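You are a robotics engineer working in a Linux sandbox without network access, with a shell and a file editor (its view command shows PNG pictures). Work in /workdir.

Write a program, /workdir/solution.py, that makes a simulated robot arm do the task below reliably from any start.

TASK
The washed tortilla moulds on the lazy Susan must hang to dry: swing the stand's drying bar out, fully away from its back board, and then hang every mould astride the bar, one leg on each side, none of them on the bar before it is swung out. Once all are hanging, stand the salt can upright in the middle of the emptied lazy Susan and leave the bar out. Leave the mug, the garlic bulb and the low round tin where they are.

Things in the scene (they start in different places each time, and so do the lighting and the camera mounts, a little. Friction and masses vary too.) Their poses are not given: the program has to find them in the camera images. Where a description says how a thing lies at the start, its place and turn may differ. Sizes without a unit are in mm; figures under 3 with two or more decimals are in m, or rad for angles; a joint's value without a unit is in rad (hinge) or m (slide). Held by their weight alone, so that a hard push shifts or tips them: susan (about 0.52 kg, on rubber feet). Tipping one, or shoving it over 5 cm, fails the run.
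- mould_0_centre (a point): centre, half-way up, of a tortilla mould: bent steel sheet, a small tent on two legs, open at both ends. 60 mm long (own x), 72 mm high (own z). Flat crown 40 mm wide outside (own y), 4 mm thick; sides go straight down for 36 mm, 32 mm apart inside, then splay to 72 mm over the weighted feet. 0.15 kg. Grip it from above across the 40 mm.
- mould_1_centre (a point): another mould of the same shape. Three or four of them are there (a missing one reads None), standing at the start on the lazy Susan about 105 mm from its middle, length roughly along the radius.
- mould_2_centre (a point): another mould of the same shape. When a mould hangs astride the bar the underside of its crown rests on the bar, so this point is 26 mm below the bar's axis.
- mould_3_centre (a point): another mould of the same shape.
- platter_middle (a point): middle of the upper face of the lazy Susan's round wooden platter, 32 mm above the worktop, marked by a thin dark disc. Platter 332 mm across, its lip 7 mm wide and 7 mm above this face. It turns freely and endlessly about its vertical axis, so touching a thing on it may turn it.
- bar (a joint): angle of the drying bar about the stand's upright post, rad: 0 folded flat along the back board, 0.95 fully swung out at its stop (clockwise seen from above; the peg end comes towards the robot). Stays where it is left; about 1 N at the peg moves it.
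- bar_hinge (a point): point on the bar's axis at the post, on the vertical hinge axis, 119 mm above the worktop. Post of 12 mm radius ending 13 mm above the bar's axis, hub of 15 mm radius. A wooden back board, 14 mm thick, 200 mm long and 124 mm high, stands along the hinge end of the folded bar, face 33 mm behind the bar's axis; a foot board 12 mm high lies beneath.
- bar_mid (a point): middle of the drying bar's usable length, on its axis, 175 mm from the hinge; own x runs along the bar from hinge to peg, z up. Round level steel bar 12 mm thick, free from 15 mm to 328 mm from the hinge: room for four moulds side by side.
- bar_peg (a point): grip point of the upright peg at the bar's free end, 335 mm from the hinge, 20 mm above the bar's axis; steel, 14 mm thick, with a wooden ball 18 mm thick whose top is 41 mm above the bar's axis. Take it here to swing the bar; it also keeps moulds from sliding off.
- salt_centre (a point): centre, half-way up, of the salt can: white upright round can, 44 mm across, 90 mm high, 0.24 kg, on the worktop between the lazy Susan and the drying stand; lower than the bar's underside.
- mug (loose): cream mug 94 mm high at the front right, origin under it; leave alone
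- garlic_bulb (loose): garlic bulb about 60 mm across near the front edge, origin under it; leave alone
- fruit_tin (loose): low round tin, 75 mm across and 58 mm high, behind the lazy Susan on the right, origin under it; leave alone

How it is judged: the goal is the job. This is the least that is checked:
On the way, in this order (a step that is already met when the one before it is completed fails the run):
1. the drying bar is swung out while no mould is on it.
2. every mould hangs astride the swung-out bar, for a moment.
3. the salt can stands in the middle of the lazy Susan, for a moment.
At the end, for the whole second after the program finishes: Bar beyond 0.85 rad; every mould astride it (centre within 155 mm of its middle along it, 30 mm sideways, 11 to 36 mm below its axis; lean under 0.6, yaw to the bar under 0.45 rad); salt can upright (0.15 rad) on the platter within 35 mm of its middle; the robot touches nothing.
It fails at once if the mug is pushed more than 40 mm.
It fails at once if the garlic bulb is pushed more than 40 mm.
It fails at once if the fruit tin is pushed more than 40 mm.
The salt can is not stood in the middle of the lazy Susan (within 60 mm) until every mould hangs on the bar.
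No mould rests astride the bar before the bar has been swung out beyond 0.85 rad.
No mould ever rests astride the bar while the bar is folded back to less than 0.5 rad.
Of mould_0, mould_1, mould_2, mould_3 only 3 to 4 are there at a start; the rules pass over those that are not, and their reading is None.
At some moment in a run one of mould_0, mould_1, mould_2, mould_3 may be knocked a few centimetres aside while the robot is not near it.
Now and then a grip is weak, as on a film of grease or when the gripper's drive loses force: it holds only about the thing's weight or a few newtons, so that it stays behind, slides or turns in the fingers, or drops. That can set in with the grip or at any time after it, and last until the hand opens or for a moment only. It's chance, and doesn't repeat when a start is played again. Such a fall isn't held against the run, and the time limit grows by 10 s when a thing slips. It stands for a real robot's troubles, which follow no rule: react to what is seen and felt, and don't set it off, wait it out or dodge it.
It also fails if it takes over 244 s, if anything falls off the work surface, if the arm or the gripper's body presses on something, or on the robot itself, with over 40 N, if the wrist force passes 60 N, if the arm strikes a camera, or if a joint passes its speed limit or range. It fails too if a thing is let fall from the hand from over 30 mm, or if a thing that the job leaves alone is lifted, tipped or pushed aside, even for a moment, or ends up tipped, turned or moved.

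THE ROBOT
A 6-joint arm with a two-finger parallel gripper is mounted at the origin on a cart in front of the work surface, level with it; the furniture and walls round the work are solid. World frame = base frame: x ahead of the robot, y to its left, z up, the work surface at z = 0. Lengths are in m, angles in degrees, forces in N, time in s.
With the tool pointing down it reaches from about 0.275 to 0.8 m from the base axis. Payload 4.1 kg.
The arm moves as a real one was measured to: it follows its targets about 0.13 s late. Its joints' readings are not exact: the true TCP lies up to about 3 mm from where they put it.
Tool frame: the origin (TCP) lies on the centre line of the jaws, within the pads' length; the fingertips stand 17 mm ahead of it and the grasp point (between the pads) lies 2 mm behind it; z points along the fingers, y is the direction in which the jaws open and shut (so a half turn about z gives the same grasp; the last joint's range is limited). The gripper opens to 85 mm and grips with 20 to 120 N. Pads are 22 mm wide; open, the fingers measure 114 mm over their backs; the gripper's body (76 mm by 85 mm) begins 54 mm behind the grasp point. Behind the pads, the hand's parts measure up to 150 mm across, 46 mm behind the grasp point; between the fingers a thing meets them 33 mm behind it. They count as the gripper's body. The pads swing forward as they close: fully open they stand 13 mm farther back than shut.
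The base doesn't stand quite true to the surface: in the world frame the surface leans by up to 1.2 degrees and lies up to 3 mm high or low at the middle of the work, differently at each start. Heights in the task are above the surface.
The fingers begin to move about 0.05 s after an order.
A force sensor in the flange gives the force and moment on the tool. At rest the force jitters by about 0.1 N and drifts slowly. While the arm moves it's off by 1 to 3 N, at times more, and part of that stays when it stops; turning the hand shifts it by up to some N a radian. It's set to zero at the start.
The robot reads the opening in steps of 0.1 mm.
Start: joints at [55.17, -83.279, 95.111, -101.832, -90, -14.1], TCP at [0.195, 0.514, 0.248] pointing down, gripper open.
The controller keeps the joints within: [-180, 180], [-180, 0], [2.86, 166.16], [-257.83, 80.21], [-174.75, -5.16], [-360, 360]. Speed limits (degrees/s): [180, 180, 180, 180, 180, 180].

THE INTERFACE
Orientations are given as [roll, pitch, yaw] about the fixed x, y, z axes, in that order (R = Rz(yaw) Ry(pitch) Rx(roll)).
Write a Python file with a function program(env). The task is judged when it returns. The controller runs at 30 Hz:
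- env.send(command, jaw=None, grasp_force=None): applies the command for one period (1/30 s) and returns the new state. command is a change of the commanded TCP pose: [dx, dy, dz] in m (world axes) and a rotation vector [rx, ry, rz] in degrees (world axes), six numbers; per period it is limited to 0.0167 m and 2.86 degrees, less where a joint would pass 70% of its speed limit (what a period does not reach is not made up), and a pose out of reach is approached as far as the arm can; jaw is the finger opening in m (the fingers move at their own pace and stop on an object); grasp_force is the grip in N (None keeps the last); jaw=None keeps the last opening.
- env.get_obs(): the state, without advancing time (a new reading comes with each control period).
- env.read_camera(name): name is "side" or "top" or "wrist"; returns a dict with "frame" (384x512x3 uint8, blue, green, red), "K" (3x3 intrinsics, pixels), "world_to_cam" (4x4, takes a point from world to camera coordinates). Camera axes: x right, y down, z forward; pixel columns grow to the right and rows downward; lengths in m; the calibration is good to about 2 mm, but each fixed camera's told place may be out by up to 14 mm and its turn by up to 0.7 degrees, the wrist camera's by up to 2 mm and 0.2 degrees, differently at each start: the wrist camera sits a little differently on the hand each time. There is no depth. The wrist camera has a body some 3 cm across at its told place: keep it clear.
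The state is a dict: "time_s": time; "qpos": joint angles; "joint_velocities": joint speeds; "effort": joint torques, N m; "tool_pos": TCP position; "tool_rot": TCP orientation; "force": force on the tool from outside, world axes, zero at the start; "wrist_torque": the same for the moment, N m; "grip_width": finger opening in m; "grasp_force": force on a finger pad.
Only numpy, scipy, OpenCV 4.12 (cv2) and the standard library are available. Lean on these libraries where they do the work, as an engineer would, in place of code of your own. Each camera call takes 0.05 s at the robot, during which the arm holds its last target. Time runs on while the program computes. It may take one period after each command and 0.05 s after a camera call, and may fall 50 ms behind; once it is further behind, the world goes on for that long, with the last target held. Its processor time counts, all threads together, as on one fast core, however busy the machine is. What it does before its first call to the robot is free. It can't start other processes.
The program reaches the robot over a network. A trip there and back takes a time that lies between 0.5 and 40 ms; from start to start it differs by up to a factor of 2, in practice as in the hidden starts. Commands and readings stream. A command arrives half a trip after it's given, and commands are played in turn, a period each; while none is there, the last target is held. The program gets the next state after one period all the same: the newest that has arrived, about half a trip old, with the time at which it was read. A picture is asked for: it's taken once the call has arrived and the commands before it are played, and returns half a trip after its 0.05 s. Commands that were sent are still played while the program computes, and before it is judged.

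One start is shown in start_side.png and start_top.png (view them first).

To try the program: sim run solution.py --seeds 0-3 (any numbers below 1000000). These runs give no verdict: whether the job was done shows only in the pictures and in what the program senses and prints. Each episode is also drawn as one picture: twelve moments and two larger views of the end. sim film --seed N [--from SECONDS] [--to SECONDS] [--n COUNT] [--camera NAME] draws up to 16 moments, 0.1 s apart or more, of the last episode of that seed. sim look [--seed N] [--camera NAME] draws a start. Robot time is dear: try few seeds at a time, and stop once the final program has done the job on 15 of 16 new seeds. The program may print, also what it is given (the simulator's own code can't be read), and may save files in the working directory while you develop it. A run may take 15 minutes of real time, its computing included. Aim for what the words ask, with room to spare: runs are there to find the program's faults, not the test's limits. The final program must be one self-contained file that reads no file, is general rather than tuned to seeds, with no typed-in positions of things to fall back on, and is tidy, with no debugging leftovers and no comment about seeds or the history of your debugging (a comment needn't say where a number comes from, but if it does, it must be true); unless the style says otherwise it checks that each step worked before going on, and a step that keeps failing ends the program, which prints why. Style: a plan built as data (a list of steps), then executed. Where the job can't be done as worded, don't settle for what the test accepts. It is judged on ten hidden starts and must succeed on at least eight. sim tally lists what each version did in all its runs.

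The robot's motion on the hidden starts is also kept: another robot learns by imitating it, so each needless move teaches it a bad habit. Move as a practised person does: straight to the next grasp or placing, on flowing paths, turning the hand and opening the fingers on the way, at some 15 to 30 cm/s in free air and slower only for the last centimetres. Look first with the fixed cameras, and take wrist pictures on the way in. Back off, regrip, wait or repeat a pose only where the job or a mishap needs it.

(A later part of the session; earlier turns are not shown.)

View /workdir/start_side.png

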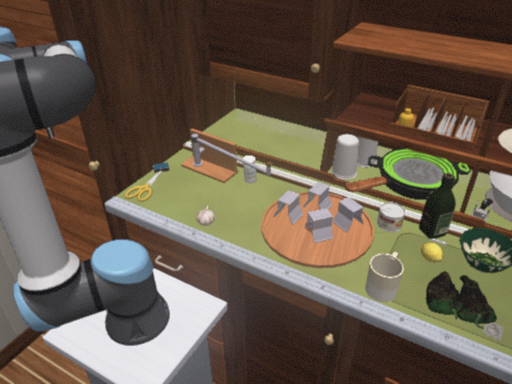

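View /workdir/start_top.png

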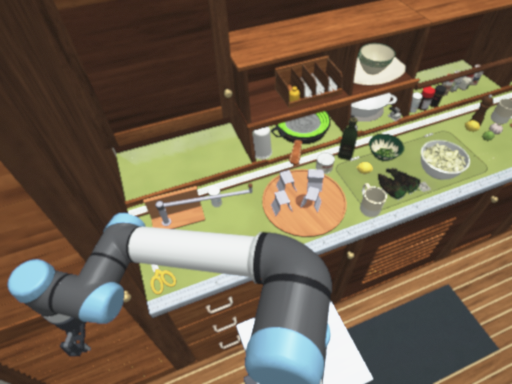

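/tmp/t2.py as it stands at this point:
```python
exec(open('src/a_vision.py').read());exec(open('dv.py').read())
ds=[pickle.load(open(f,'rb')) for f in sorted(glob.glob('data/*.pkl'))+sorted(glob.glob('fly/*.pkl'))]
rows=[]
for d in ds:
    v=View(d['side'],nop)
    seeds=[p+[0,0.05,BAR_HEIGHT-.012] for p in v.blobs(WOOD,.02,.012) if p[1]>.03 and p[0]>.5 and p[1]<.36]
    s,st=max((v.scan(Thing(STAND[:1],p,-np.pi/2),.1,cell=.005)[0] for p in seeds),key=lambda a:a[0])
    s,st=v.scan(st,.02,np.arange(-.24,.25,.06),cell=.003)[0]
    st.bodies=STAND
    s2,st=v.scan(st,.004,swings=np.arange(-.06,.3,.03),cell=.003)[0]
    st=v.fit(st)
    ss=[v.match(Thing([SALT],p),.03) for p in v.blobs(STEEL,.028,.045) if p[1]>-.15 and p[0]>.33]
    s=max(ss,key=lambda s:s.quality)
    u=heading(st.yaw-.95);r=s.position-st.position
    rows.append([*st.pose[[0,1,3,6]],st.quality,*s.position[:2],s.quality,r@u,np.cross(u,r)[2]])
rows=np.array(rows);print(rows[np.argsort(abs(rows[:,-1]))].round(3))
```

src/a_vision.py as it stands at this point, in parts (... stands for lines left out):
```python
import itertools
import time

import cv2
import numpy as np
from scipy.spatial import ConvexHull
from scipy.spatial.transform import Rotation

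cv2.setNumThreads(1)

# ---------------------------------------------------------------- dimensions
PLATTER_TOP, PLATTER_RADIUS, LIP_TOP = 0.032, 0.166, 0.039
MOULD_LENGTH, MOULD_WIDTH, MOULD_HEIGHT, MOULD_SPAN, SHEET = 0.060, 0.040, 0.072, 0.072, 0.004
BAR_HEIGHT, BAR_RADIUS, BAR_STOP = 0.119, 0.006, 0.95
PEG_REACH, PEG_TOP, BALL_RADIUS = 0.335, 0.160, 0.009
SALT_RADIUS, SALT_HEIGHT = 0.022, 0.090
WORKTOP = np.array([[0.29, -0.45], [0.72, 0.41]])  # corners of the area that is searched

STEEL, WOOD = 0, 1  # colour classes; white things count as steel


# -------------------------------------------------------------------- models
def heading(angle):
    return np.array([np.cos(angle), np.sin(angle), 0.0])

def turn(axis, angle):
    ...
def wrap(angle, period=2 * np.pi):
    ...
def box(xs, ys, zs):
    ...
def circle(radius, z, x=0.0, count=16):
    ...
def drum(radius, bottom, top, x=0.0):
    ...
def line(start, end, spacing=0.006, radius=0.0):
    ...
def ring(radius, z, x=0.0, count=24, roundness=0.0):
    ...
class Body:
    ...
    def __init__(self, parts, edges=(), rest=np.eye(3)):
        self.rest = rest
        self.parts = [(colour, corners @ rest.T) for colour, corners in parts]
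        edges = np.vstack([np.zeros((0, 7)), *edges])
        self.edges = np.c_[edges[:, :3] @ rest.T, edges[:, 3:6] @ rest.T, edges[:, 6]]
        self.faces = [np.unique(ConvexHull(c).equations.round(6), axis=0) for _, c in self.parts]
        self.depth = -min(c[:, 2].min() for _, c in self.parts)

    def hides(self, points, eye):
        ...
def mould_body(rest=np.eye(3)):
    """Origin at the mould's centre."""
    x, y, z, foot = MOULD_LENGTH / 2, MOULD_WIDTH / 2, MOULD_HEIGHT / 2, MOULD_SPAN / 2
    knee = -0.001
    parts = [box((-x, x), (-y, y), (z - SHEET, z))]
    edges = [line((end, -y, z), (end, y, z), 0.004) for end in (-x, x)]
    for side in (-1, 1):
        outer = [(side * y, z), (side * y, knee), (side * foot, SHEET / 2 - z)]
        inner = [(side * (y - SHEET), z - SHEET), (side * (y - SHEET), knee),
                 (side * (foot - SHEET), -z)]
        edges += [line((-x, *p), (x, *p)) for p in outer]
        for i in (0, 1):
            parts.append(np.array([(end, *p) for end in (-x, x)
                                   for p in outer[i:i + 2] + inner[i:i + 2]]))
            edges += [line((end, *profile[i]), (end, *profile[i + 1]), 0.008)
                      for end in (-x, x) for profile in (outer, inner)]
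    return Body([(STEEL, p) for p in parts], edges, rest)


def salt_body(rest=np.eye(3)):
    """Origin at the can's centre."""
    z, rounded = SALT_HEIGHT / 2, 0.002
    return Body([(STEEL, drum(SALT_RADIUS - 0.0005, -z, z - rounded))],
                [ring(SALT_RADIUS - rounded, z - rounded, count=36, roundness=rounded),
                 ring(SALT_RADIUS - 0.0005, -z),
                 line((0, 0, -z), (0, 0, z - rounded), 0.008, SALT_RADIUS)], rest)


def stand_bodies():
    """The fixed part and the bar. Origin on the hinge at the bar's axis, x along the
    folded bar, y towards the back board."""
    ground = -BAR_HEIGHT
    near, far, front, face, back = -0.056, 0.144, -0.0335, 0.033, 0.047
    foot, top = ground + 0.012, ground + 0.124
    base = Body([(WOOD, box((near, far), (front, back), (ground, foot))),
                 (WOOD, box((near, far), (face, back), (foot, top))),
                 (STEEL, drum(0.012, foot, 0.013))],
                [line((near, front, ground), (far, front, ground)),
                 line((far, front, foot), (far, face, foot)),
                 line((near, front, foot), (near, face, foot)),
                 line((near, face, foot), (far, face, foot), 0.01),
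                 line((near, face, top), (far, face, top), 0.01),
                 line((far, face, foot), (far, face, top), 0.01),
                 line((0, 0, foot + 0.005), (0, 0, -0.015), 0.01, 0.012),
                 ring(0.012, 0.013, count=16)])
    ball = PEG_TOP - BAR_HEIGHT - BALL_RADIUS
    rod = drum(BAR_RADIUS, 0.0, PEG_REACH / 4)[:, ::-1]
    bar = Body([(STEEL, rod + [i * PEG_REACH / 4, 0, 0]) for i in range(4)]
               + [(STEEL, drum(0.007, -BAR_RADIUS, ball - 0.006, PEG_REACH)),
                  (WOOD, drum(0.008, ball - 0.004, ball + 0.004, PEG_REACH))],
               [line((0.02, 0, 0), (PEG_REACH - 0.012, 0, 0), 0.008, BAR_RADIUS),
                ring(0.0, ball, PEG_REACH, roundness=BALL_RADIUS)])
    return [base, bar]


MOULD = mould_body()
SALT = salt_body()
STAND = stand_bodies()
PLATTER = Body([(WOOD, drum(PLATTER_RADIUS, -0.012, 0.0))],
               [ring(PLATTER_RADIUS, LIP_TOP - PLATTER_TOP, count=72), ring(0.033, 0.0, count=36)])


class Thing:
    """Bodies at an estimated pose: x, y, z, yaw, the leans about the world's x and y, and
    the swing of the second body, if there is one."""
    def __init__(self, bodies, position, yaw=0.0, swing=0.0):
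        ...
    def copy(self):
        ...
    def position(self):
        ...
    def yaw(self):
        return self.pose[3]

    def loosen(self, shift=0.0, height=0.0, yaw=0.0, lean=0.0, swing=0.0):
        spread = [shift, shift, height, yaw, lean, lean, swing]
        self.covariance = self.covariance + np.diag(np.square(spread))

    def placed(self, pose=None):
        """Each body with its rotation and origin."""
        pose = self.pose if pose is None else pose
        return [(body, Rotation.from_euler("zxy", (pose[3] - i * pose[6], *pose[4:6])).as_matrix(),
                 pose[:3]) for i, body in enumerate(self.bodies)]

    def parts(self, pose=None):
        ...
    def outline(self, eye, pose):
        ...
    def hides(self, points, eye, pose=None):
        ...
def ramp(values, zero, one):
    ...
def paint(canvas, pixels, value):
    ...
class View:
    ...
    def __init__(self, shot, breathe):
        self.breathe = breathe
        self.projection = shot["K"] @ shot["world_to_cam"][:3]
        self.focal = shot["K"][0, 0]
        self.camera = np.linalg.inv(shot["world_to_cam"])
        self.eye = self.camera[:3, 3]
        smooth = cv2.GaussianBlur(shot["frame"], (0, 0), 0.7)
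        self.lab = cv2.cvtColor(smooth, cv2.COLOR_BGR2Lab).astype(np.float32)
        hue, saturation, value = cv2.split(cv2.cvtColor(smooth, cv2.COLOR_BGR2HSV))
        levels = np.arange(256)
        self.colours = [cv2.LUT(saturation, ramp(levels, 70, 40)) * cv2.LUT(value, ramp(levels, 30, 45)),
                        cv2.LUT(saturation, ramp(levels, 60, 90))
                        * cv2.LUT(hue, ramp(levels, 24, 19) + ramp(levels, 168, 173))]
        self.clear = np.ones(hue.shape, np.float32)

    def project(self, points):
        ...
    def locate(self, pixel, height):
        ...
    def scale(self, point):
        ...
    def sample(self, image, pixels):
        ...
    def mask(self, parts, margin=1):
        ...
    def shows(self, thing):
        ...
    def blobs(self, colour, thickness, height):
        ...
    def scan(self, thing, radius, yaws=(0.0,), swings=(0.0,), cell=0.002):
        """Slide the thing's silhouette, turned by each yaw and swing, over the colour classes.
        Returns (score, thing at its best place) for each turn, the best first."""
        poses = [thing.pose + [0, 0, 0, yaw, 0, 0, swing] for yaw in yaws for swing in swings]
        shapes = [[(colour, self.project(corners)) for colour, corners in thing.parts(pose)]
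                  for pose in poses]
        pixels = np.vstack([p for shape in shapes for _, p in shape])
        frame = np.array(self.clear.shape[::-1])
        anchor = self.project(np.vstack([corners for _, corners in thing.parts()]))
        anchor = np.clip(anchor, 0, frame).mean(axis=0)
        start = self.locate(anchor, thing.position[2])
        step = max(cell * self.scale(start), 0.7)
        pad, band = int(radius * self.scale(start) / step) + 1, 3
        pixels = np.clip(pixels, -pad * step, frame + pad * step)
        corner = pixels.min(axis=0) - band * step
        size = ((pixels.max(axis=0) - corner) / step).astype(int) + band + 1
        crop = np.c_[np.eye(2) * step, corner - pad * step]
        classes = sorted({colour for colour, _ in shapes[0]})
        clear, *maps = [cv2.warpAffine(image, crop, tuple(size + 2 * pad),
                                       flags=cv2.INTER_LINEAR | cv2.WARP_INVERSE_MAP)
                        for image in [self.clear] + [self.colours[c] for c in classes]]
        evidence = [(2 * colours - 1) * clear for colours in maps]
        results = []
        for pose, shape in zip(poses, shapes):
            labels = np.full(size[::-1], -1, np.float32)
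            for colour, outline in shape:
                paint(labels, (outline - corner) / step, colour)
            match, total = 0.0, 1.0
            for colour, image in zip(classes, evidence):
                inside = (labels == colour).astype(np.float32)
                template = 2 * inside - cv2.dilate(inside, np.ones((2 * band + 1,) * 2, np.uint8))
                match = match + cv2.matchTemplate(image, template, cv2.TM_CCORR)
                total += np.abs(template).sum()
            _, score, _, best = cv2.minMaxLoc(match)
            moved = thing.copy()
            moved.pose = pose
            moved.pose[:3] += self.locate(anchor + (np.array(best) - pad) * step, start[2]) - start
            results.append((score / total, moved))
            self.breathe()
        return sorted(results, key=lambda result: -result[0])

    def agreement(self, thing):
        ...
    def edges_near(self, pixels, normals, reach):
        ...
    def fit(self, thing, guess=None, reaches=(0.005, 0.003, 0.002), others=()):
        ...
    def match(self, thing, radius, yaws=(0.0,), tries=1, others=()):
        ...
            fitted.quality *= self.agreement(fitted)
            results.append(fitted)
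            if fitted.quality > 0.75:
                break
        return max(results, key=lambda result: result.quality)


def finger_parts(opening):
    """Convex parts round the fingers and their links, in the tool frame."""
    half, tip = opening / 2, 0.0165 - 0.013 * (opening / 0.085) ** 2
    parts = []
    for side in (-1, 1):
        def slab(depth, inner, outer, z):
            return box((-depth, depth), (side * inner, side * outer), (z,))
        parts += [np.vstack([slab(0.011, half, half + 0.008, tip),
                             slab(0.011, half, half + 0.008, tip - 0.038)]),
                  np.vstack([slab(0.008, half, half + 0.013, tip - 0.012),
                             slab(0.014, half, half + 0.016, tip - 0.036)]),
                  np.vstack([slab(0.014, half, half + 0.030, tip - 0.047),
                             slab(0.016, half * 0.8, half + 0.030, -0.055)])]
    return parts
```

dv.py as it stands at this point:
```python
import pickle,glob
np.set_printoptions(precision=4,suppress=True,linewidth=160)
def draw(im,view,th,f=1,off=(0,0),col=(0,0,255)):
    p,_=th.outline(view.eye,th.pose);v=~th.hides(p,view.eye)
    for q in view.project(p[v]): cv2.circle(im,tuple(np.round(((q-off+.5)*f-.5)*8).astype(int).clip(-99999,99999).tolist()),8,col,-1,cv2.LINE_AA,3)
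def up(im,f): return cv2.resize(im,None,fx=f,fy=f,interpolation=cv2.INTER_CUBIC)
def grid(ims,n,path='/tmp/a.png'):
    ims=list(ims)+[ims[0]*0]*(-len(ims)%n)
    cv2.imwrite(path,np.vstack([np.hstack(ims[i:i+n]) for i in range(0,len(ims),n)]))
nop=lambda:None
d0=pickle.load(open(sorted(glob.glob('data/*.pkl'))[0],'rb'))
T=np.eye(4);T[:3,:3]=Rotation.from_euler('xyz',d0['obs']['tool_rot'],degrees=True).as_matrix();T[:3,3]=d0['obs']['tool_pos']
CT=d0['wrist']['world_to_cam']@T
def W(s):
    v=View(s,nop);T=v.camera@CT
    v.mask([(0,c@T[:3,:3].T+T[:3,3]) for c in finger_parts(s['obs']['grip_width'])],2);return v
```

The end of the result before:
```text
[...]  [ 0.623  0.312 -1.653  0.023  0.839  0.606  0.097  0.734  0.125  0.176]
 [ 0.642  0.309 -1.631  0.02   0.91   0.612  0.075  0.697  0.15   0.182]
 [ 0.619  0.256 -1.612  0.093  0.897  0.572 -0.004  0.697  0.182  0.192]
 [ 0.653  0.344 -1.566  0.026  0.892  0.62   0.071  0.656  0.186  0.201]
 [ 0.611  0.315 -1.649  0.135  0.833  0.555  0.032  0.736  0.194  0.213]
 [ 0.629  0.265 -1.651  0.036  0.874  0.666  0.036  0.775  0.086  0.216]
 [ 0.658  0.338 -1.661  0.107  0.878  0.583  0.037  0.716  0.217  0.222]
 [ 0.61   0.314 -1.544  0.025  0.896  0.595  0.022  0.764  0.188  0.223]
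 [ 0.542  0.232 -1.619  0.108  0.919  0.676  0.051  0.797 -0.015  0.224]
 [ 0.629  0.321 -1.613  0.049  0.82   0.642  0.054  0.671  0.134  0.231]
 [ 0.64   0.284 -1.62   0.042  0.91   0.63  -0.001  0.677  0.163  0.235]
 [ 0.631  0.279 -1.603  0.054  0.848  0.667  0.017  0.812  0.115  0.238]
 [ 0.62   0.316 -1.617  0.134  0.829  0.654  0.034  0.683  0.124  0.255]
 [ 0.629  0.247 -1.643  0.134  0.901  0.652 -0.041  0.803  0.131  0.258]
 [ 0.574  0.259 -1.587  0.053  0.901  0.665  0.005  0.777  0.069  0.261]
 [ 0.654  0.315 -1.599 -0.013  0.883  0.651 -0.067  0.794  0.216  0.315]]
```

```bash
cd /workdir; python3 - <<'E'
s=open('src/a_vision.py').read()
s=s.replace("import itertools\nimport time\n","import collections\nimport functools\nimport itertools\nimport time\n")
s=s.replace("""    x, y, z, foot = MOULD_LENGTH / 2, MOULD_WIDTH / 2, MOULD_HEIGHT / 2, MOULD_SPAN / 2
    knee = -0.001""","""    x, y, foot = np.array([MOULD_LENGTH, MOULD_WIDTH, MOULD_SPAN]) / 2 - BEVEL
    z, knee = MOULD_HEIGHT / 2, -0.001""")
s=s.replace("""    z, rounded = SALT_HEIGHT / 2, 0.002
    return Body([(STEEL, drum(SALT_RADIUS - 0.0005, -z, z - rounded))],
                [ring(SALT_RADIUS - rounded, z - rounded, count=36, roundness=rounded),
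                 ring(SALT_RADIUS - 0.0005, -z),
                 line((0, 0, -z), (0, 0, z - rounded), 0.008, SALT_RADIUS)], rest)""","""    radius, z, rounded = SALT_RADIUS - BEVEL, SALT_HEIGHT / 2, 0.002
    return Body([(STEEL, drum(radius - BEVEL, -z, z - rounded))],
                [ring(radius - rounded, z - rounded, count=36, roundness=rounded),
                 ring(radius - BEVEL, -z),
                 line((0, 0, -z), (0, 0, z - rounded), 0.008, radius)], rest)""")
s=s.replace("WORKTOP = np","BEVEL = 0.0005  # edges appear this far inside a thing's size\nWORKTOP = np")
s=s.replace("STEEL, WOOD = 0, 1  # colour classes; white things count as steel","STEEL, WOOD, NOT_GREEN = 0, 1, 2  # colour classes; white things count as steel")
s=s.replace("""ramp(levels, 168, 173))]
""","""ramp(levels, 168, 173)),
                        1 - cv2.LUT(saturation, ramp(levels, 45, 75)) * cv2.LUT(hue, ramp(levels, 22, 27))
                        * cv2.LUT(hue, ramp(levels, 70, 60))]
""")
s=s.replace("ring(PLATTER_RADIUS, LIP_TOP - PLATTER_TOP, count=72), ring(0.033, 0.0, count=36)])","""ring(PLATTER_RADIUS - 0.002, LIP_TOP - PLATTER_TOP, count=72),
                ring(0.032, 0.0, count=36)])
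GARLIC = Body([(NOT_GREEN, np.vstack([drum(0.018, -0.022, 0.018), drum(0.027, -0.012, 0.004)]))],
              [ring(0.028, 0.010), ring(0.014, 0.035, count=8)])""")
s=s.replace('''    def placed(self, pose=None):''','''    @property
    def frame(self):
        """From the first body's upright frame to the world."""
        body, rotation, origin = self.placed()[0]
        return transform(rotation @ body.rest, origin)

    def tops(self):
        """Points on the thing for the hand to keep clear of."""
        return np.vstack([body.tops @ rot.T + origin for body, rot, origin in self.placed()])

    def placed(self, pose=None):''')
s=s.replace('''        self.depth = -min''','''        level = np.abs(self.edges[:, 5:6]) < 0.9
        self.tops = self.edges[:, :3] + np.abs(self.edges[:, 6:]) * level * [0, 0, 1]
        self.depth = -min''')
s=s.replace('''def wrap(''','''def transform(rotation, origin):
    return np.r_[np.c_[rotation, origin], [[0, 0, 0, 1]]]


def moved(frame, points):
    return points @ frame[:3, :3].T + frame[:3, 3]


def distance(a, b):
    """Distance as seen from above."""
    return np.linalg.norm(np.asarray(a)[..., :2] - np.asarray(b)[..., :2], axis=-1)


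def wrap(''')
s=s.replace("""            moved = thing.copy()
            moved.pose = pose
            moved.pose[:3] +=""","""            guess = thing.copy()
            guess.pose = pose
            guess.pose[:3] +=""").replace("score / total, moved)","score / total, guess)")
i=s.index("def finger_parts")
fp=s[i:]; s=s[:i].rstrip()+"\n"
open('src/a_vision.py','w').write(s)
open('src/b_arm.py','w').write('''

# -------------------------------------------------------------------- motion
PERIOD = 1 / 30
CRUISE, CLIMB, CREEP = 0.27, 0.22, 0.025  # m/s: sideways, up and down, feeling for a contact
TURN_RATE = np.radians(78)
SMOOTHING = np.sin(np.pi * (np.arange(12) + 0.5) / 12)  # rounds the corners of every path
HEADROOM = 0.022  # what that rounding can take from the height of a path
BUMP_FORCE = 25.0
CAMERA_LIMIT = np.array([0.745, 0.375])  # x of the shelves and y of the cupboard, less a margin
CUPBOARD_TURN = np.array([0.21, 0.29])  # from here on the hand is past the cupboard's corner


class StepFailed(Exception):
    """A step did not work, and may be tried again."""


def tool_frame(pose):
    """A tool pose is x, y, z, yaw, pitch, roll; with no pitch or roll the tool points down."""
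    angles = pose[5] + np.pi, pose[4], pose[3]
    return transform(Rotation.from_euler("xyz", angles).as_matrix(), pose[:3])


def tool_pose(frame, near_yaw):
    roll, pitch, yaw = Rotation.from_matrix(frame[:3, :3]).as_euler("xyz")
    return np.array([*frame[:3, 3], near_yaw + wrap(yaw - near_yaw), pitch, wrap(roll - np.pi)])


def fingertip(opening):
    return 0.017 - 0.013 * (opening / 0.085) ** 2


'''+fp.replace("0.0165 - 0.013 * (opening / 0.085) ** 2","fingertip(opening)").replace("Convex parts round the fingers and their links, in the tool frame.","The fingers and their links as the wrist camera sees them, in the tool frame.")+'''

def hand_parts(opening):
    """The room taken by the fingers, knuckles, body and camera, in the tool frame."""
    half = opening / 2
    return [box((-0.011, 0.011), (side * half, side * (half + 0.0145)), (-0.03, fingertip(opening)))
            for side in (-1, 1)] + [
        box((-0.02, 0.02), (-half - 0.033, half + 0.033), (-0.06, -0.035)),
        box((-0.038, 0.038), (-0.043, 0.043), (-0.14, -0.056)),
        box((0.06, 0.094), (-0.002, 0.03), (-0.142, -0.108))]


def safe_heights(path, parts, points, margin):
    """For each pose, the lowest TCP height at which the parts stay above the points."""
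    heights = np.zeros(len(path))
    for i, pose in enumerate(path):
        near = points[distance(points, pose) < 0.2]
        local = (near - [*pose[:2], 0]) @ turn("z", pose[3])
        tilt = tool_frame(np.r_[0, 0, 0, 0, pose[4:]])
        for corners in parts:
            corners = moved(tilt, corners)
            low, high = corners.min(axis=0), corners.max(axis=0)
            under = np.all((local[:, :2] > low[:2] - margin) & (local[:, :2] < high[:2] + margin), axis=1)
            heights[i] = max(heights[i], local[under, 2].max(initial=0.0) - low[2])
    return heights


def polyline(*poses):
    """Poses 15 mm or 8 degrees apart along straight lines through the given ones."""
    path = [poses[0]]
    for start, end in zip(poses, poses[1:]):
        count = int(max(distance(start, end) / 0.015, np.abs(end - start)[3:].max() / 0.14)) + 1
        path += list(np.linspace(start, end, count + 1)[1:])
    return np.array(path)


class Arm:
    """Streams smooth motion. A lead point runs along the current path at a steady pace, and
    the arm is sent a moving average of it, so a new path blends into the one before."""

    def __init__(self, env):
        self.env = env
        self.state = env.get_obs()
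        self.lead = tool_pose(self.frame, 0.0)
        self.sent = self.lead.copy()
        self.trail = collections.deque([self.sent] * len(SMOOTHING), len(SMOOTHING))
        self.forces = collections.deque([self.state["force"]] * 3, 3)
        self.opening = self.state["grip_width"]
        self.watch = None
        self.last_tick = time.process_time()
        self.follow(polyline(self.lead, self.lead))

    @property
    def frame(self):
        rotation = Rotation.from_euler("xyz", self.state["tool_rot"], degrees=True)
        return transform(rotation.as_matrix(), self.state["tool_pos"])

    @property
    def position(self):
        return self.state["tool_pos"]

    @property
    def force(self):
        return np.mean(self.forces, axis=0)

    def follow(self, path, floors=None, speed=CRUISE, creep=0.0):
        """Go along the path, no lower than the floors, then to the height of its last pose,
        creeping for the last `creep` metres."""
        steps = np.diff(path, axis=0)
        lengths = np.maximum(np.linalg.norm(steps[:, :2], axis=1) / speed,
                             np.linalg.norm(steps[:, 3:], axis=1) / TURN_RATE)
        self.path, self.times, self.clock = path, np.r_[0, np.cumsum(lengths + 1e-6)], 0.0
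        self.floors = np.zeros(len(path)) if floors is None else floors
        self.height, self.creep = path[-1, 2], creep

    def rise_to(self, height):
        """Go straight up from where the lead point is."""
        goal = self.lead.copy()
        goal[2] = max(height, goal[2])
        self.follow(polyline(self.lead, goal))

    def halt(self):
        """Stay where the arm is now, without rounding off."""
        self.lead = tool_pose(self.frame, self.sent[3])
        self.trail.extend([self.lead.copy()] * len(self.trail))
        self.follow(polyline(self.lead, self.lead))

    def advance(self):
        height = self.height
        if self.clock < self.times[-1]:
            ahead = self.times >= self.times[np.searchsorted(self.times, self.clock, "right") - 1]
            reachable = self.lead[2] + CLIMB * np.maximum(self.times[ahead] - self.clock, PERIOD)
            if np.all(reachable >= self.floors[ahead]):
                self.clock += PERIOD
            height = max(height, self.floors[ahead].max())
        gap = height - self.lead[2]
        fall = np.clip(-gap - self.creep, CREEP * PERIOD, CLIMB * PERIOD) if self.creep else CLIMB * PERIOD
        z = self.lead[2] + np.clip(gap, -fall, CLIMB * PERIOD)
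        self.lead = np.array([np.interp(self.clock, self.times, column) for column in self.path.T])
        self.lead[2] = z

    def tick(self):
        """Run one control period."""
        self.advance()
        self.trail.append(self.lead.copy())
        step = np.average(self.trail, axis=0, weights=SMOOTHING) - self.sent
        step /= max(1.0, np.linalg.norm(step[:3]) / 0.016, np.linalg.norm(step[3:]) / 0.048)
        rotation = tool_frame(self.sent + step)[:3, :3] @ tool_frame(self.sent)[:3, :3].T
        self.sent = self.sent + step
        self.state = self.env.send([*step[:3], *Rotation.from_matrix(rotation).as_rotvec(degrees=True)],
                                   jaw=self.opening, grasp_force=40.0)
        self.forces.append(self.state["force"])
        self.last_tick = time.process_time()
        if self.watch:
            self.watch()

    def breathe(self):
        """Keep the commands flowing during a long computation."""
        if time.process_time() - self.last_tick > 0.6 * PERIOD:
            self.tick()

    def until(self, done, limit=12.0):
        """Run until the condition holds; a bump or the time limit fails the step."""
        deadline = self.state["time_s"] + limit
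        start = np.linalg.norm(self.force)
        while not done():
            if np.linalg.norm(self.state["force"]) > max(BUMP_FORCE, start + 10):
                self.halt()
                raise StepFailed("the hand ran into something")
            if self.state["time_s"] > deadline:
                raise StepFailed("the arm did not get where it was sent")
            self.tick()

    def near(self, tolerance):
        """Whether the hand is this close to the end of its path."""
        return (self.clock >= self.times[-1] and np.abs(self.sent - self.lead)[3:].max() < 0.02
                and np.linalg.norm(self.position - [*self.path[-1, :2], self.height]) < tolerance)

    def wait(self, seconds):
        for _ in range(round(seconds / PERIOD)):
            self.tick()

    def feel(self, direction, creeping, force):
        """Finish the path, but stop when, once `creeping()`, something pushes back on the
        hand from that direction. Returns whether anything did."""
        self.until(creeping)
        before = self.force @ direction

        def pushed():
            return before - self.state["force"] @ direction > force

        self.until(lambda: pushed() or self.near(0.0005))
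        touched = pushed()
        if touched:
            self.halt()
        return touched
''')
E
cat > src/c_job.py <<'E'


# ----------------------------------------------------------------------- job
SLOTS = (0.066, 0.138, 0.210, 0.282)  # places along the bar, from the hinge
MOULD_OPENING, SALT_OPENING, PEG_OPENING = 0.062, 0.066, 0.046
GRIP_DEPTH = 0.017  # of the TCP below the top of what is gripped
LOOK_HEIGHT = 0.20
HALF_TURN = np.arange(12) * np.pi / 12
DOWN = np.array([0.0, 0.0, -1.0])
GOOD = 0.55  # the quality from which a match is believed


class Slipped(StepFailed):
    """What was held has left the fingers."""


class Job:
    """What is known of the scene, and the steps of the job."""

    def __init__(self, env):
        self.env = env
        self.arm = Arm(env)
        shot = env.read_camera("wrist")
        self.tool_to_camera = shot["world_to_cam"] @ self.arm.frame
        self.tool_to_pixels = shot["K"] @ self.tool_to_camera[:3]
        self.picture_shape = shot["frame"].shape[:2]
        self.side_offset = np.zeros(3)
        self.stand = self.platter = self.salt = self.garlic = None
        self.loose, self.hung = [], []
        self.held, self.grip = None, None  # the thing in the hand, and its frame in the tool's
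        self.stop_direction = None

    # ---- seeing
    @functools.lru_cache
    def finger_mask(self, opening):
        covered = np.zeros(self.picture_shape, np.uint8)
        for corners in finger_parts(opening):
            image = np.c_[corners, np.ones(len(corners))] @ self.tool_to_pixels.T
            paint(covered, image[:, :2] / image[:, 2:], 1)
        return 1 - cv2.dilate(covered, np.ones((5, 5), np.uint8)).astype(np.float32)

    def wrist_view(self):
        shot = self.env.read_camera("wrist")
        self.arm.tick()
        view = View(shot, self.arm.breathe)
        view.clear = self.finger_mask(round(self.arm.state["grip_width"], 3)).copy()
        return view

    def side_view(self):
        shot = self.env.read_camera("side")
        self.arm.tick()
        shot["world_to_cam"] = shot["world_to_cam"] @ transform(np.eye(3), -self.side_offset)
        return View(shot, self.arm.breathe)

    def in_sight(self, points):
        """The share of the points that the wrist camera would see now."""
        local = moved(np.linalg.inv(self.arm.frame), points)
        image = np.c_[local, np.ones(len(local))] @ self.tool_to_pixels.T
        pixels = (image[:, :2] / np.maximum(image[:, 2:], 0.02)).astype(np.float32)
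        mask = self.finger_mask(round(self.arm.state["grip_width"], 3))
        return cv2.remap(mask, pixels[None], None, cv2.INTER_NEAREST).mean()

    def look_on_the_way(self, points, within):
        """A wrist picture, as soon as the hand is near the end of its path and sees the points."""
        arm = self.arm
        arm.until(lambda: distance(arm.position, arm.path[-1]) < within
                  and self.in_sight(points) > 0.85 or arm.near(0.02))
        return self.wrist_view()

    def find_stand(self, view):
        seeds = [Thing(STAND[:1], (x, y + 0.05, BAR_HEIGHT), -np.pi / 2)
                 for x, y, _ in view.blobs(WOOD, 0.02, 0.012) if x > 0.45 and y > 0.0]
        guesses = sorted((view.scan(seed, 0.1, cell=0.006)[0] for seed in seeds), key=lambda g: -g[0])
        for _, guess in guesses:
            guess = view.scan(guess, 0.02, np.arange(-0.24, 0.25, 0.08), cell=0.003)[0][1]
            guess.bodies = STAND
            guess = view.scan(guess, 0.004, swings=np.arange(-0.04, 0.3, 0.04), cell=0.003)[0][1]
            stand = view.fit(guess, reaches=(0.008, 0.005, 0.003))
            if stand.quality > 0.65:
                return Thing(STAND, (*stand.position[:2], BAR_HEIGHT), stand.yaw, stand.pose[6])
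        raise StepFailed("the drying stand is not to be seen")

    def find_platter(self, view):
        seeds = view.blobs(WOOD, 0.03, PLATTER_TOP)
        seeds = [p for p in seeds if p[1] < self.stand.position[1] - 0.2 and p[0] < 0.66]
        if seeds:
            guess = view.scan(Thing([PLATTER], np.mean(seeds, axis=0)), 0.15, cell=0.006)[0][1]
            platter = view.fit(view.scan(guess, 0.02, cell=0.003)[0][1], reaches=(0.01, 0.005, 0.003))
            if platter.quality > 0.45:
                return Thing([PLATTER], (*platter.position[:2], PLATTER_TOP))
        raise StepFailed("the lazy Susan is not to be seen")

    def beside_platter(self, points):
        return [p for p in points if p[0] > 0.33 and p[1] > self.platter.position[1]
                and distance(p, self.platter.position) > PLATTER_RADIUS]

    def find_salt(self, view):
        seeds = self.beside_platter(view.blobs(STEEL, 0.028, SALT_HEIGHT / 2))
        matches = [view.match(Thing([SALT], seed), 0.03) for seed in seeds]
        salt = max(matches, key=lambda match: match.quality, default=None)
        if salt is None or salt.quality < 0.45:
            raise StepFailed("the salt can is not to be seen")
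        return Thing([SALT], (*salt.position[:2], SALT_HEIGHT / 2))

    def find_garlic(self, view):
        seeds = [p for p in self.beside_platter(view.blobs(NOT_GREEN, 0.03, 0.022)) if p[0] < 0.5]
        guesses = [view.scan(Thing([GARLIC], seed), 0.015)[0] for seed in seeds]
        return max(guesses, key=lambda guess: guess[0], default=(0, None))[1]

    def find_moulds(self, view):
        """The moulds standing on the platter that are not masked in the view; masks them."""
        found, tried = [], []
        height = self.platter.position[2] + MOULD_HEIGHT / 2
        while True:
            seeds = [p for p in view.blobs(STEEL, 0.02, height)
                     if distance(p, self.platter.position) < PLATTER_RADIUS
                     and all(distance(p, other) > 0.015 for other in tried)]
            if not seeds:
                return found
            seed = min(seeds, key=lambda p: distance(p, view.eye))
            tried.append(seed)
            mould = view.match(Thing([MOULD], seed), 0.04, HALF_TURN, tries=3)
            if (mould.quality > GOOD and view.shows(mould) > 0.4
                    and distance(mould.position, self.platter.position) < PLATTER_RADIUS - 0.015):
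                view.mask(mould.parts())
                found.append(mould)

    def track(self, view, thing, radius=0.02, lean=0.005):
        """The thing as seen near where it was, or None."""
        guess = thing.copy()
        guess.loosen(height=0.002, lean=lean)
        seen = view.match(guess, radius)
        return seen if seen.quality > GOOD and view.shows(seen) > 0.4 else None

    def track_stand(self, view, radius=0.0):
        """Refine the stand's pose; returns whether the picture showed it."""
        self.stand.loosen(shift=0.0007, height=0.0007, yaw=0.001, lean=0.001, swing=0.003)
        guess = self.stand
        for reach in ((radius, 0.015) if radius else ()):
            guess = view.scan(guess, reach, cell=0.003)[0][1]
        seen = view.fit(self.stand, guess, (0.008, 0.005, 0.003, 0.002))
        if seen.quality > GOOD:
            self.stand = seen
        return seen.quality > GOOD

    def update_moulds(self, view, skip=None):
        """Bring the list of loose moulds up to date with a wrist picture."""
        kept, doubtful = [], []
        for mould in self.loose:
            share = view.shows(mould)
            seen = mould if mould is skip else self.track(view, mould) if share > 0.45 else None
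            if seen:
                view.mask(seen.parts())
                kept.append(seen)
            elif share < 0.8:
                doubtful.append(mould)
        kept += self.find_moulds(view)
        self.loose = kept + [m for m in doubtful
                             if all(distance(m.position, k.position) > 0.06 for k in kept)]

    # ---- geometry
    def bar_frame(self, swing=None):
        """Origin at the hinge, x along the bar."""
        pose = self.stand.pose if swing is None else np.r_[self.stand.pose[:6], swing]
        _, rotation, origin = self.stand.placed(pose)[1]
        return transform(rotation, origin)

    def bar_direction(self):
        return self.stand.yaw - self.stand.pose[6]

    def obstacles(self, but=None):
        things = [self.stand, self.platter, self.salt, self.garlic, *self.loose, *self.hung]
        return np.vstack([t.tops() for t in things if t is not None and t is not self.held and t is not but])

    def camera_is_clear(self, pose):
        camera = (tool_frame(pose) @ np.linalg.inv(self.tool_to_camera))[:2, 3]
        return np.all(camera < CAMERA_LIMIT)

    def easiest(self, frames):
        """Of these tool frames, the pose that takes the least turning and keeps the camera clear."""
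        yaw = self.arm.lead[3]
        poses = [tool_pose(frame, np.clip(yaw, -0.4, 1.9)) for frame in frames]
        return min(poses, key=lambda pose: (not self.camera_is_clear(pose), abs(pose[3] - yaw)))

    def travel(self, goal, at_least=0.0, creep=0.0, via=()):
        """Set off for a pose: up, over whatever is in the way, and down."""
        arm = self.arm
        path = polyline(arm.lead, *via, goal)
        parts = hand_parts(arm.state["grip_width"] if self.held else arm.opening)
        if self.held:
            body = self.held.bodies[0]
            corners = np.vstack([corners for _, corners in body.parts]) @ body.rest
            parts.append(moved(self.grip, corners))
        floors = safe_heights(path, parts, self.obstacles(), 0.014) + HEADROOM
        remaining = distance(path, goal)
        arm.follow(path, np.maximum(floors, at_least * (remaining > 0.02)), creep=creep)

    def hover(self, goal, at_least=0.0):
        """Set off for a pose, but stay above what is there until told to go down."""
        self.travel(goal, at_least)
        self.arm.height = max(self.arm.floors[-1], goal[2] + 0.04)

    # ---- handling
    def take(self, thing, grasp, width):
        """Go down to the grasp, close the fingers on the thing and watch the grip from then on."""
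        arm = self.arm
        arm.until(lambda: arm.near(0.004))
        arm.opening = 0.0
        widths = collections.deque([1.0], 4)

        def closed():
            widths.append(arm.state["grip_width"])
            return len(widths) == 4 and np.ptp(widths) < 0.0006 and widths[-1] < width + 0.008

        arm.wait(0.1)
        arm.until(closed, 2.0)
        if abs(arm.state["grip_width"] - width) > 0.006:
            raise StepFailed("the fingers missed their hold")
        self.held = thing
        self.grip = np.linalg.inv(tool_frame(grasp)) @ thing.frame
        self.grip[1, 3] = 0.0

        def watch():
            if arm.state["grip_width"] < width - 0.008:
                arm.watch = None
                raise Slipped("the load slipped from the fingers")

        arm.watch = watch

    def check_grip(self, view):
        """Measure how the thing sits in the fingers, and mask it in the view."""
        tool = view.camera @ self.tool_to_camera
        rest = self.held.bodies[0].rest
        results = []
        for slide in (0.0, 0.008, 0.016, 0.024):
            frame = tool @ transform(np.eye(3), (0, 0, slide)) @ self.grip
            guess = Thing(self.held.bodies, frame[:3, 3])
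            guess.pose[3:6] = Rotation.from_matrix(frame[:3, :3] @ rest.T).as_euler("zxy")
            guess.covariance = np.diag(np.square([0.004, 0.004, 0.005, 0.02, 0.06, 0.06, 0.1]))
            seen = view.fit(guess, reaches=(0.005, 0.003, 0.002, 0.001))
            seen.quality *= view.agreement(seen)
            results.append(seen)
            if seen.quality > GOOD:
                break
        seen = max(results, key=lambda result: result.quality)
        if seen.quality > 0.4:
            self.grip = np.linalg.inv(tool) @ seen.frame
        view.mask(seen.parts(), 3)
        return seen.quality > 0.4

    def set_down(self, goal, slack, opening):
        """Lower the load to within `slack` of the goal, feel for its support and let go."""
        arm = self.arm
        self.travel(goal - [0, 0, slack, 0, 0, 0], creep=2 * slack + 0.003)
        arm.feel(DOWN, lambda: arm.position[2] < goal[2] + slack + 0.004
                 and distance(arm.position, goal) < 0.005, 4.0)
        frame = arm.frame @ self.grip
        self.let_go(opening)
        return frame

    def let_go(self, opening):
        arm = self.arm
        loose = min(arm.state["grip_width"] + 0.008, opening - 0.002)
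        arm.watch, arm.opening, self.held = None, opening, None
        arm.until(lambda: arm.state["grip_width"] > loose, 2.0)

    def mould_grasp(self, mould):
        top = mould.position + [0, 0, MOULD_HEIGHT / 2 - GRIP_DEPTH]
        return self.easiest([tool_frame(np.r_[top, mould.yaw + flip, 0, 0]) for flip in (0, np.pi)])

    def has_room(self, grasp, thing, opening, margin):
        return safe_heights([grasp], hand_parts(opening), self.obstacles(thing), margin)[0] < grasp[2] - 0.003

    def next_mould(self):
        """The loose mould that is quickest to reach, of those with room for the fingers."""
        def cost(mould):
            grasp = self.mould_grasp(mould)
            effort = distance(grasp, self.arm.lead) / CRUISE + 0.3 * abs(grasp[3] - self.arm.lead[3])
            return not self.has_room(grasp, mould, MOULD_OPENING, 0.003), effort
        return min(self.loose, key=cost)

    def pick_mould(self):
        arm = self.arm
        mould = self.next_mould()
        arm.opening = MOULD_OPENING
        self.hover(self.mould_grasp(mould), LOOK_HEIGHT)
        view = self.look_on_the_way(mould.tops(), 0.13)
        seen = self.track(view, mould, 0.03)
        if seen:
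            self.loose[self.loose.index(mould)] = seen
        else:
            self.update_moulds(view)
            seen = min(self.loose, key=lambda m: distance(m.position, mould.position), default=None)
            if not seen or distance(seen.position, mould.position) > 0.08 or seen is mould:
                raise StepFailed("the mould is not where it was seen")
            view = None
        grasp = self.mould_grasp(seen)
        self.travel(grasp)
        if view:
            self.update_moulds(view, skip=seen)
            if not self.hung:
                self.track_platter(view)
        self.take(seen, grasp, MOULD_WIDTH)
        self.loose.remove(seen)

    def track_platter(self, view):
        guess = view.scan(self.platter, 0.04, cell=0.005)[0][1]
        seen = view.fit(guess, reaches=(0.008, 0.005, 0.003))
        if seen.quality > 0.3:
            self.platter.pose[:2] = seen.position[:2]
        self.platter.pose[2] = np.median([m.position[2] for m in self.loose if m.quality]) - MOULD_HEIGHT / 2

    def hanging_frame(self, along):
        drop = MOULD_HEIGHT / 2 - SHEET - BAR_RADIUS
        return self.bar_frame() @ transform(np.eye(3), (along, 0, -drop))

    def free_slot(self):
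        """The next place on the bar, from the hinge outwards."""
        to_bar = np.linalg.inv(self.bar_frame())
        taken = [moved(to_bar, mould.position)[0] for mould in self.hung]
        free = [s for s in SLOTS if all(abs(s - t) > 0.04 for t in taken)]
        if not free:
            raise StepFailed("there is no room left on the bar")
        if len(free) > len(self.loose) + 1:
            others = [t.position for t in (self.salt, self.garlic) if t]
            free.remove(min(free, key=lambda s: distance(others, self.hanging_frame(s)[:3, 3]).min()))
        pitch = MOULD_LENGTH + 0.007
        low = max([t + pitch for t in taken if t < free[0]], default=0.0)
        high = min([t - pitch for t in taken if t > free[0]], default=SLOTS[-1] + 0.008)
        return (low + high) / 2 if low > high else np.clip(free[0], low, high)

    def placing(self, frame, spins=(0, np.pi)):
        """The tool pose that puts the load at this frame, spun any of these ways about its axis."""
        return self.easiest([frame @ transform(turn("z", spin), (0, 0, 0)) @ np.linalg.inv(self.grip)
                             for spin in spins])

    # ---- steps
    def look_round(self):
        """Find everything with the side camera, and check with the wrist's on the way in."""
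        arm = self.arm
        view = self.side_view()
        self.stand = self.find_stand(view)
        corner = np.r_[CUPBOARD_TURN, arm.lead[2:]]
        lookout = np.r_[self.stand.position[:2] - (0.15, 0.11), arm.lead[2:]]
        ahead = self.peg_pose(self.stand.pose[6])
        lookout[2] = ahead[2] = 0.29
        arm.follow(polyline(arm.lead, corner, lookout, ahead))
        self.platter = self.find_platter(view)
        self.salt = self.find_salt(view)
        view.mask(self.salt.parts())
        self.garlic = self.find_garlic(view)
        if self.salt_gap() < 0.012:
            via = [corner] if arm.lead[1] > corner[1] else []
            arm.follow(polyline(arm.lead, *via, np.r_[self.salt.position[:2], lookout[2:]]))
        self.loose = [Thing([MOULD], m.position, m.yaw) for m in self.find_moulds(view)]
        arm.until(lambda: arm.position[0] > lookout[0] - 0.09 or arm.near(0.03))
        view = self.wrist_view()
        before = moved(self.bar_frame(), np.array([0.1, 0, 0]))
        if self.track_stand(view, 0.06):
            self.side_offset = (moved(self.bar_frame(), np.array([0.1, 0, 0])) - before) * [1, 1, 0]
            for thing in filter(None, [self.platter, self.salt, self.garlic, *self.loose]):
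                thing.pose[:3] += self.side_offset
        self.salt = self.track(view, self.salt, 0.03) or self.salt

    def salt_gap(self, position=None):
        """The room between the salt can and moulds hanging on the swung-out bar."""
        position = self.salt.position if position is None else position
        along, across, _ = moved(np.linalg.inv(self.bar_frame(BAR_STOP)), position)
        beyond = max(along - SLOTS[-1] - MOULD_LENGTH / 2, 0.0)
        return np.hypot(beyond, max(abs(across) - MOULD_SPAN / 2, 0.0)) - SALT_RADIUS

    def peg_pose(self, swing):
        """The ball between the pads, the jaws across the bar, the camera towards the hinge."""
        ball = moved(self.bar_frame(swing), np.array([PEG_REACH, 0, PEG_TOP - BAR_HEIGHT - BALL_RADIUS]))
        return np.r_[ball - [0, 0, 0.003], wrap(self.stand.yaw - swing + np.pi), 0, 0]

    def swing_bar(self):
        arm = self.arm
        arm.opening = PEG_OPENING
        for within in (0.16, 0.07):
            self.hover(self.peg_pose(self.stand.pose[6]), 0.25)
            peg = moved(self.bar_frame(), box((PEG_REACH - 0.05, PEG_REACH - 0.02), (0,), (0,)))
            view = self.look_on_the_way(peg, within)
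            seen = self.track_stand(view) or self.track_stand(view, 0.04)
        if not seen:
            raise StepFailed("the peg is not where it was seen")
        start = self.stand.pose[6]
        self.travel(self.peg_pose(start))
        arm.until(lambda: arm.near(0.012))
        # The pads only cage the ball, so that it can slide along them and nothing is strained.
        arm.opening = 2 * BALL_RADIUS + 0.003
        arm.until(lambda: arm.state["grip_width"] < arm.opening + 0.003 and arm.near(0.003), 2.0)
        slow = max(BAR_STOP - 0.025, start)
        swings = np.r_[np.linspace(start, slow, 30), np.linspace(slow, BAR_STOP + 0.05, 5)[1:]]
        arm.follow(np.array([self.peg_pose(swing) for swing in swings]),
                   speed=np.where(swings[1:] > slow, CREEP, 0.2))
        push = -self.bar_frame(BAR_STOP)[:3, 1]
        stopped = arm.feel(push, lambda: (arm.position - self.peg_pose(slow)[:3]) @ push > -0.003, 5.0)
        offset = arm.position - self.stand.position
        self.stand.pose[6] = wrap(self.stand.yaw - np.arctan2(offset[1], offset[0]))
        self.stand.loosen(swing=0.01)
        self.let_go(MOULD_OPENING)
        arm.rise_to(LOOK_HEIGHT + 0.01)
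        arm.until(lambda: arm.position[2] > BAR_HEIGHT + 0.035)
        view = self.wrist_view()
        if self.loose:
            self.hover(self.mould_grasp(self.next_mould()), LOOK_HEIGHT)
        if not (self.track_stand(view) and (stopped or self.stand.pose[6] > BAR_STOP)
                and self.stand.pose[6] > BAR_STOP - 0.05):
            raise StepFailed("the bar has not reached its stop")
        self.stop_direction = self.bar_direction()

    def hang_mould(self):
        arm = self.arm
        self.pick_mould()
        lifted = arm.position[2] + 0.035
        self.hover(self.placing(self.hanging_frame(self.free_slot())))
        arm.until(lambda: arm.position[2] > lifted)
        self.check_grip(self.wrist_view())
        self.hover(self.placing(self.hanging_frame(self.free_slot())))
        arm.until(lambda: distance(arm.position, arm.path[-1]) < 0.09)
        view = self.wrist_view()
        self.check_grip(view)
        for mould in self.hung:
            view.mask(mould.parts(), 3)
        self.track_stand(view)
        frame = self.set_down(self.placing(self.hanging_frame(self.free_slot())), 0.003, MOULD_OPENING)
        mould = Thing([MOULD], frame[:3, 3], self.bar_direction())
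        self.hung.append(mould)
        if self.loose:
            self.hover(self.mould_grasp(self.next_mould()), LOOK_HEIGHT)
        else:
            self.hover(self.salt_grasp(), LOOK_HEIGHT)
        arm.until(lambda: arm.position[2] > frame[2, 3] + 0.05)
        view = self.wrist_view()
        for other in self.hung[:-1]:
            view.mask(other.parts(), 3)
        seen = self.track(view, mould, 0.01, lean=0.1)
        if seen:
            self.hung[-1] = seen

    def salt_grasp(self):
        """The grasp with room for the hand that takes the least turning."""
        for margin in (0.012, 0.006, 0.002, -0.02):
            for depth in (GRIP_DEPTH + 0.005, GRIP_DEPTH - 0.005):
                top = self.salt.position + [0, 0, SALT_HEIGHT / 2 - depth]
                for spin in sorted(np.arange(-9, 10) * np.pi / 18, key=abs):
                    grasp = np.r_[top, self.arm.lead[3] + spin, 0, 0]
                    if self.camera_is_clear(grasp) and self.has_room(grasp, self.salt, SALT_OPENING, margin):
                        return grasp
                    self.arm.breathe()
        raise StepFailed("there is no room for the hand at the salt can")

    def move_salt(self, spot):
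        """Stand the salt can on the given point."""
        arm = self.arm
        arm.opening = SALT_OPENING
        grasp = self.salt_grasp()
        self.hover(grasp, LOOK_HEIGHT - 0.02)
        seen = self.track(self.look_on_the_way(self.salt.tops(), 0.10), self.salt, 0.04)
        if not seen:
            raise StepFailed("the salt can is not where it was seen")
        grasp[:3] += seen.position - self.salt.position
        self.salt = seen
        self.salt.pose[4:6] = 0.0
        self.travel(grasp)
        self.take(self.salt, grasp, 2 * SALT_RADIUS)
        centre = spot + [0, 0, SALT_HEIGHT / 2]
        goal = np.r_[grasp[:3] + centre - self.salt.position, grasp[3:]]
        frame = self.set_down(goal, 0.005, SALT_OPENING)
        self.salt = Thing([SALT], frame[:3, 3])
        arm.rise_to(arm.position[2] + 0.08)
        arm.until(lambda: arm.position[2] > frame[2, 3] + 0.07)
        seen = self.track(self.wrist_view(), self.salt)
        if not seen or distance(seen.position, spot) > 0.02:
            raise StepFailed("the salt can does not stand where it was put")
        self.salt = seen

    def clear_salt(self):
        """Stand the salt can on the nearest free spot on its way to the lazy Susan."""
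        spots = box(np.arange(0.37, 0.65, 0.01), np.arange(-0.1, 0.25, 0.01),
                    (self.salt.position[2] - SALT_HEIGHT / 2,))
        along, across, _ = moved(np.linalg.inv(self.bar_frame()), spots).T
        room = np.min([moved(np.linalg.inv(self.bar_frame(BAR_STOP)), spots)[:, 1] - 0.10,
                       np.hypot(np.maximum(along - PEG_REACH, 0), across) - 0.085,
                       distance(spots, self.platter.position) - PLATTER_RADIUS - 0.05,
                       distance(spots, self.garlic.position) - 0.10 if self.garlic else along * 0],
                      axis=0)
        cost = distance(spots, self.salt.position) + 0.5 * distance(spots, self.platter.position)
        self.move_salt(spots[np.argmin(cost - 10 * np.minimum(room, 0))])

    def stand_salt(self):
        self.move_salt(self.platter.position.copy())
        self.arm.until(lambda: self.arm.near(0.003))


def program(env):
    job = Job(env)
    job.look_round()
    plan = [job.clear_salt] * int(job.salt_gap() < 0.006) + [job.swing_bar]
    for step in plan:
        step()
    while job.loose:
        job.hang_mould()
    job.stand_salt()
E
cat > src/z_debug.py <<'E'


import pickle as _pk, traceback as _tb
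_LOG = {'shots': [], 'ticks': [], 'fits': [], 'msgs': []}
_program = program
class _Env:
    def __init__(s, e): s.e = e
    def get_obs(s): return s.e.get_obs()
    def send(s, c, jaw=None, grasp_force=None):
        o = s.e.send(c, jaw=jaw, grasp_force=grasp_force); _LOG['ticks'].append((c, jaw, o)); return o
    def read_camera(s, n):
        c = s.e.read_camera(n); o = s.e.get_obs(); _LOG['shots'].append(dict(c, name=n, obs=o)); return c
def _now(): return _LOG['ticks'][-1][2]['time_s'] if _LOG['ticks'] else 0
def _say(*a):
    _LOG['msgs'].append('%.2f ' % _now() + ' '.join(str(x) for x in a))
def _kind(t): return {id(MOULD): 'mould', id(SALT): 'salt', id(STAND[0]): 'stand', id(PLATTER): 'platter'}.get(id(t.bodies[0]), 'other')
_fit = View.fit
def _f(s, *a, **k):
    r = _fit(s, *a, **k)
    _LOG['fits'].append((s._i, r, r.outline(s.eye, r.pose)[0], s.projection, s.eye)); return r
View.fit = _f
_vi = View.__init__
def _v(s, *a): s._i = len(_LOG['shots']) - 1; _vi(s, *a)
View.__init__ = _v
def _fmt(x):
    if isinstance(x, Thing): return '%s%s q%.2f' % (_kind(x), np.round(x.pose, 4), x.quality)
    if isinstance(x, list): return '[' + ', '.join(_fmt(y) for y in x) + ']'
    if isinstance(x, np.ndarray) and x.shape == (4, 4): return str(x[:3, 3])
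    return str(x)
def _wrap(cls, n, extra=None, enter=False):
    if not hasattr(cls, n): return
    f = getattr(cls, n)
    def g(s, *a, **k):
        if enter: _say('>>', n)
        try: r = f(s, *a, **k)
        except StepFailed as e: _say('!!', n, repr(e)); raise
        _say(n, '#%d' % (len(_LOG['shots']) - 1), _fmt(r), extra(s) if extra else ''); return r
    setattr(cls, n, g)
for _n in ('find_salt', 'find_garlic', 'find_platter', 'find_stand', 'find_moulds', 'track', 'set_down', 'find_strays', 'identify'): _wrap(Job, _n)
for _n in ('swing_bar', 'hang_mould', 'clear_salt', 'stand_salt', 'recover', 'check_bar', 'right'): _wrap(Job, _n, None, True)
_wrap(Job, 'look_round', lambda s: (s.side_offset, s.salt_gap()))
_wrap(Job, 'track_stand', lambda s: _fmt(s.stand))
_wrap(Job, 'track_platter', lambda s: _fmt(s.platter))
_wrap(Job, 'take', lambda s: (s.grip[:3, 3], s.arm.state['grip_width'], s.arm.state['grasp_force']))
_wrap(Job, 'check_grip', lambda s: (s.grip[:3, 3], s.grip[:3, 2], round(_LOG['fits'][-1][1].quality, 2)))
_wrap(Arm, 'feel', lambda s: (s.position - [*s.path[-1, :2], s.height], s.state['force']))
def program(env):
    np.set_printoptions(precision=4, suppress=True, linewidth=200)
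    e = _Env(env)
    try: _program(e)
    except Exception: print(_tb.format_exc())
    for n in ('side', 'top'): e.read_camera(n)
    _LOG['fits'] = [(i, _kind(r), r.pose, r.quality, p[~r.hides(p, eye)], P) for i, r, p, P, eye in _LOG['fits']]
    f = '/workdir/logs/r%d.pkl' % (time.time_ns() // 10**6 % 10**8)
    _pk.dump(_LOG, open(f, 'wb')); print('LOG', f)
    for m in _LOG['msgs']:
        if '!!' in m: print(m)
E
cat > build.sh <<'E'
cd /workdir; cat src/a_vision.py src/b_arm.py src/c_job.py > solution.py; cat solution.py src/z_debug.py > dev.py; python3 -c "import solution"
E
cat > show.py <<'E'
import pickle,sys,cv2,numpy as np
L=pickle.load(open(sys.argv[1],'rb'))
if len(sys.argv)==2: print('\n'.join(L['msgs']));sys.exit()
if sys.argv[2]=='t':
    np.set_printoptions(precision=4,suppress=True,linewidth=200)
    c=L['ticks'][0][2]['tool_pos'].copy()
    for cmd,j,o in L['ticks']:
        c=c+cmd[:3]
        if float(sys.argv[3])<=o['time_s']<=float(sys.argv[4]): print('%.3f'%o['time_s'],c,o['tool_pos'],o['force'].round(1),round(j,3),round(o['grip_width'],4),round(o['grasp_force'],1))
    sys.exit()
if sys.argv[2]=='p':
    t=np.array([o['time_s'] for _,_,o in L['ticks']]);p=np.array([o['tool_pos'] for _,_,o in L['ticks']]);F=np.array([o['force'] for _,_,o in L['ticks']])
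    v=np.r_[0,np.linalg.norm(np.diff(p,axis=0),axis=1)/np.maximum(np.diff(t),1e-3)]
    W=1900;im=np.full((1300,W,3),255,np.uint8);X=t/t[-1]*(W-20)
    def pl(y,y0,k,col):
        cv2.line(im,(0,y0),(W,y0),(200,200,200));cv2.polylines(im,[np.c_[X,y0-y*k].astype(np.int32)],False,col,1,cv2.LINE_AA)
    pl(v,200,600,(0,0,0));pl(p[:,2],420,700,(255,0,0));pl(np.linalg.norm(F,axis=1),600,5,(0,0,255));pl(np.array([o['grip_width'] for _,_,o in L['ticks']]),720,1200,(0,128,0));pl(np.array([o['grasp_force'] for _,_,o in L['ticks']]),720,1,(128,0,128))
    for s in L['shots']: x=int(s['obs']['time_s']/t[-1]*(W-20));cv2.line(im,(x,200),(x,215),(0,0,255))
    for k in range(0,int(t[-1]),2): cv2.putText(im,str(k),(int(k/t[-1]*(W-20)),740),0,.4,(0,0,0))
    cv2.polylines(im,[np.c_[550-p[:,1]*1000,1450-p[:,0]*1000].astype(np.int32)],False,(0,0,0),1,cv2.LINE_AA)
    cv2.polylines(im,[np.c_[1500-p[:,1]*1000,1300-p[:,2]*1000].astype(np.int32)],False,(0,0,0),1,cv2.LINE_AA)
    cv2.imwrite('/tmp/p.png',im);sys.exit()
ids=eval(sys.argv[2]);ims=[]
for i in ids:
    if i>=len(L['shots']):break
    s=L['shots'][i];im=s['frame'].copy()
    for k,kind,pose,q,p,P in L['fits']:
        if k==i:
            u=p@P[:,:3].T+P[:,3];u=u[:,:2]/np.maximum(u[:,2:],.02)
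            for a in u: cv2.circle(im,tuple(np.clip(a*8,-9999,9999).astype(int).tolist()),6,(0,0,255) if q>.55 else (255,0,255),-1,cv2.LINE_AA,3)
    cv2.putText(im,'#%d %.1f'%(i,s['obs']['time_s']),(3,15),0,.5,(255,255,255));ims.append(im)
ims+=[ims[0]*0]*(-len(ims)%4)
cv2.imwrite('/tmp/a.png',np.vstack([np.hstack(ims[i:i+4]) for i in range(0,len(ims),4)]))
E
mkdir -p logs; sh build.sh; time sim run dev.py --seeds 2
```

```text
seed 2: ran (8.61 s, 0.08 s of it while the program computed)
  peaks (forces smoothed over 0.04 s; joint_speed as a share of its limit): {'wrist_N': 23.3, 'joint_speed': 0.27}
  printed:
    Traceback (most recent call last):
      File "/workdir/dev.py", line 1181, in program
        try: _program(e)
             ~~~~~~~~^^^
      File "/workdir/dev.py", line 1128, in program
        step()
        ~~~~^^
      File "/workdir/dev.py", line 1166, in g
        try: r = f(s, *a, **k)
                 ~^^^^^^^^^^^^
      File "/workdir/dev.py", line 1028, in swing_bar
        self.let_go(MOULD_OPENING)
        ~~~~~~~~~~~^^^^^^^^^^^^^^^
      File "/workdir/dev.py", line 891, in let_go
        arm.until(lambda: arm.state["grip_width"] > loose, 2.0)
        ~~~~~~~~~^^^^^^^^^^^^^^^^^^^^^^^^^^^^^^^^^^^^^^^^^^^^^^
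      File "/workdir/dev.py", line 599, in until
        raise StepFailed("the hand ran into something")
    program.StepFailed: the hand ran into something
    
    LOG /workdir/logs/r19519315.pkl
    7.14 !! swing_bar StepFailed('the hand ran into something')
seed 2 drawn, picture: /workdir/pics/film_41_2.png
1 run

real	0m24.809s
user	0m0.035s
sys	0m0.004s
```

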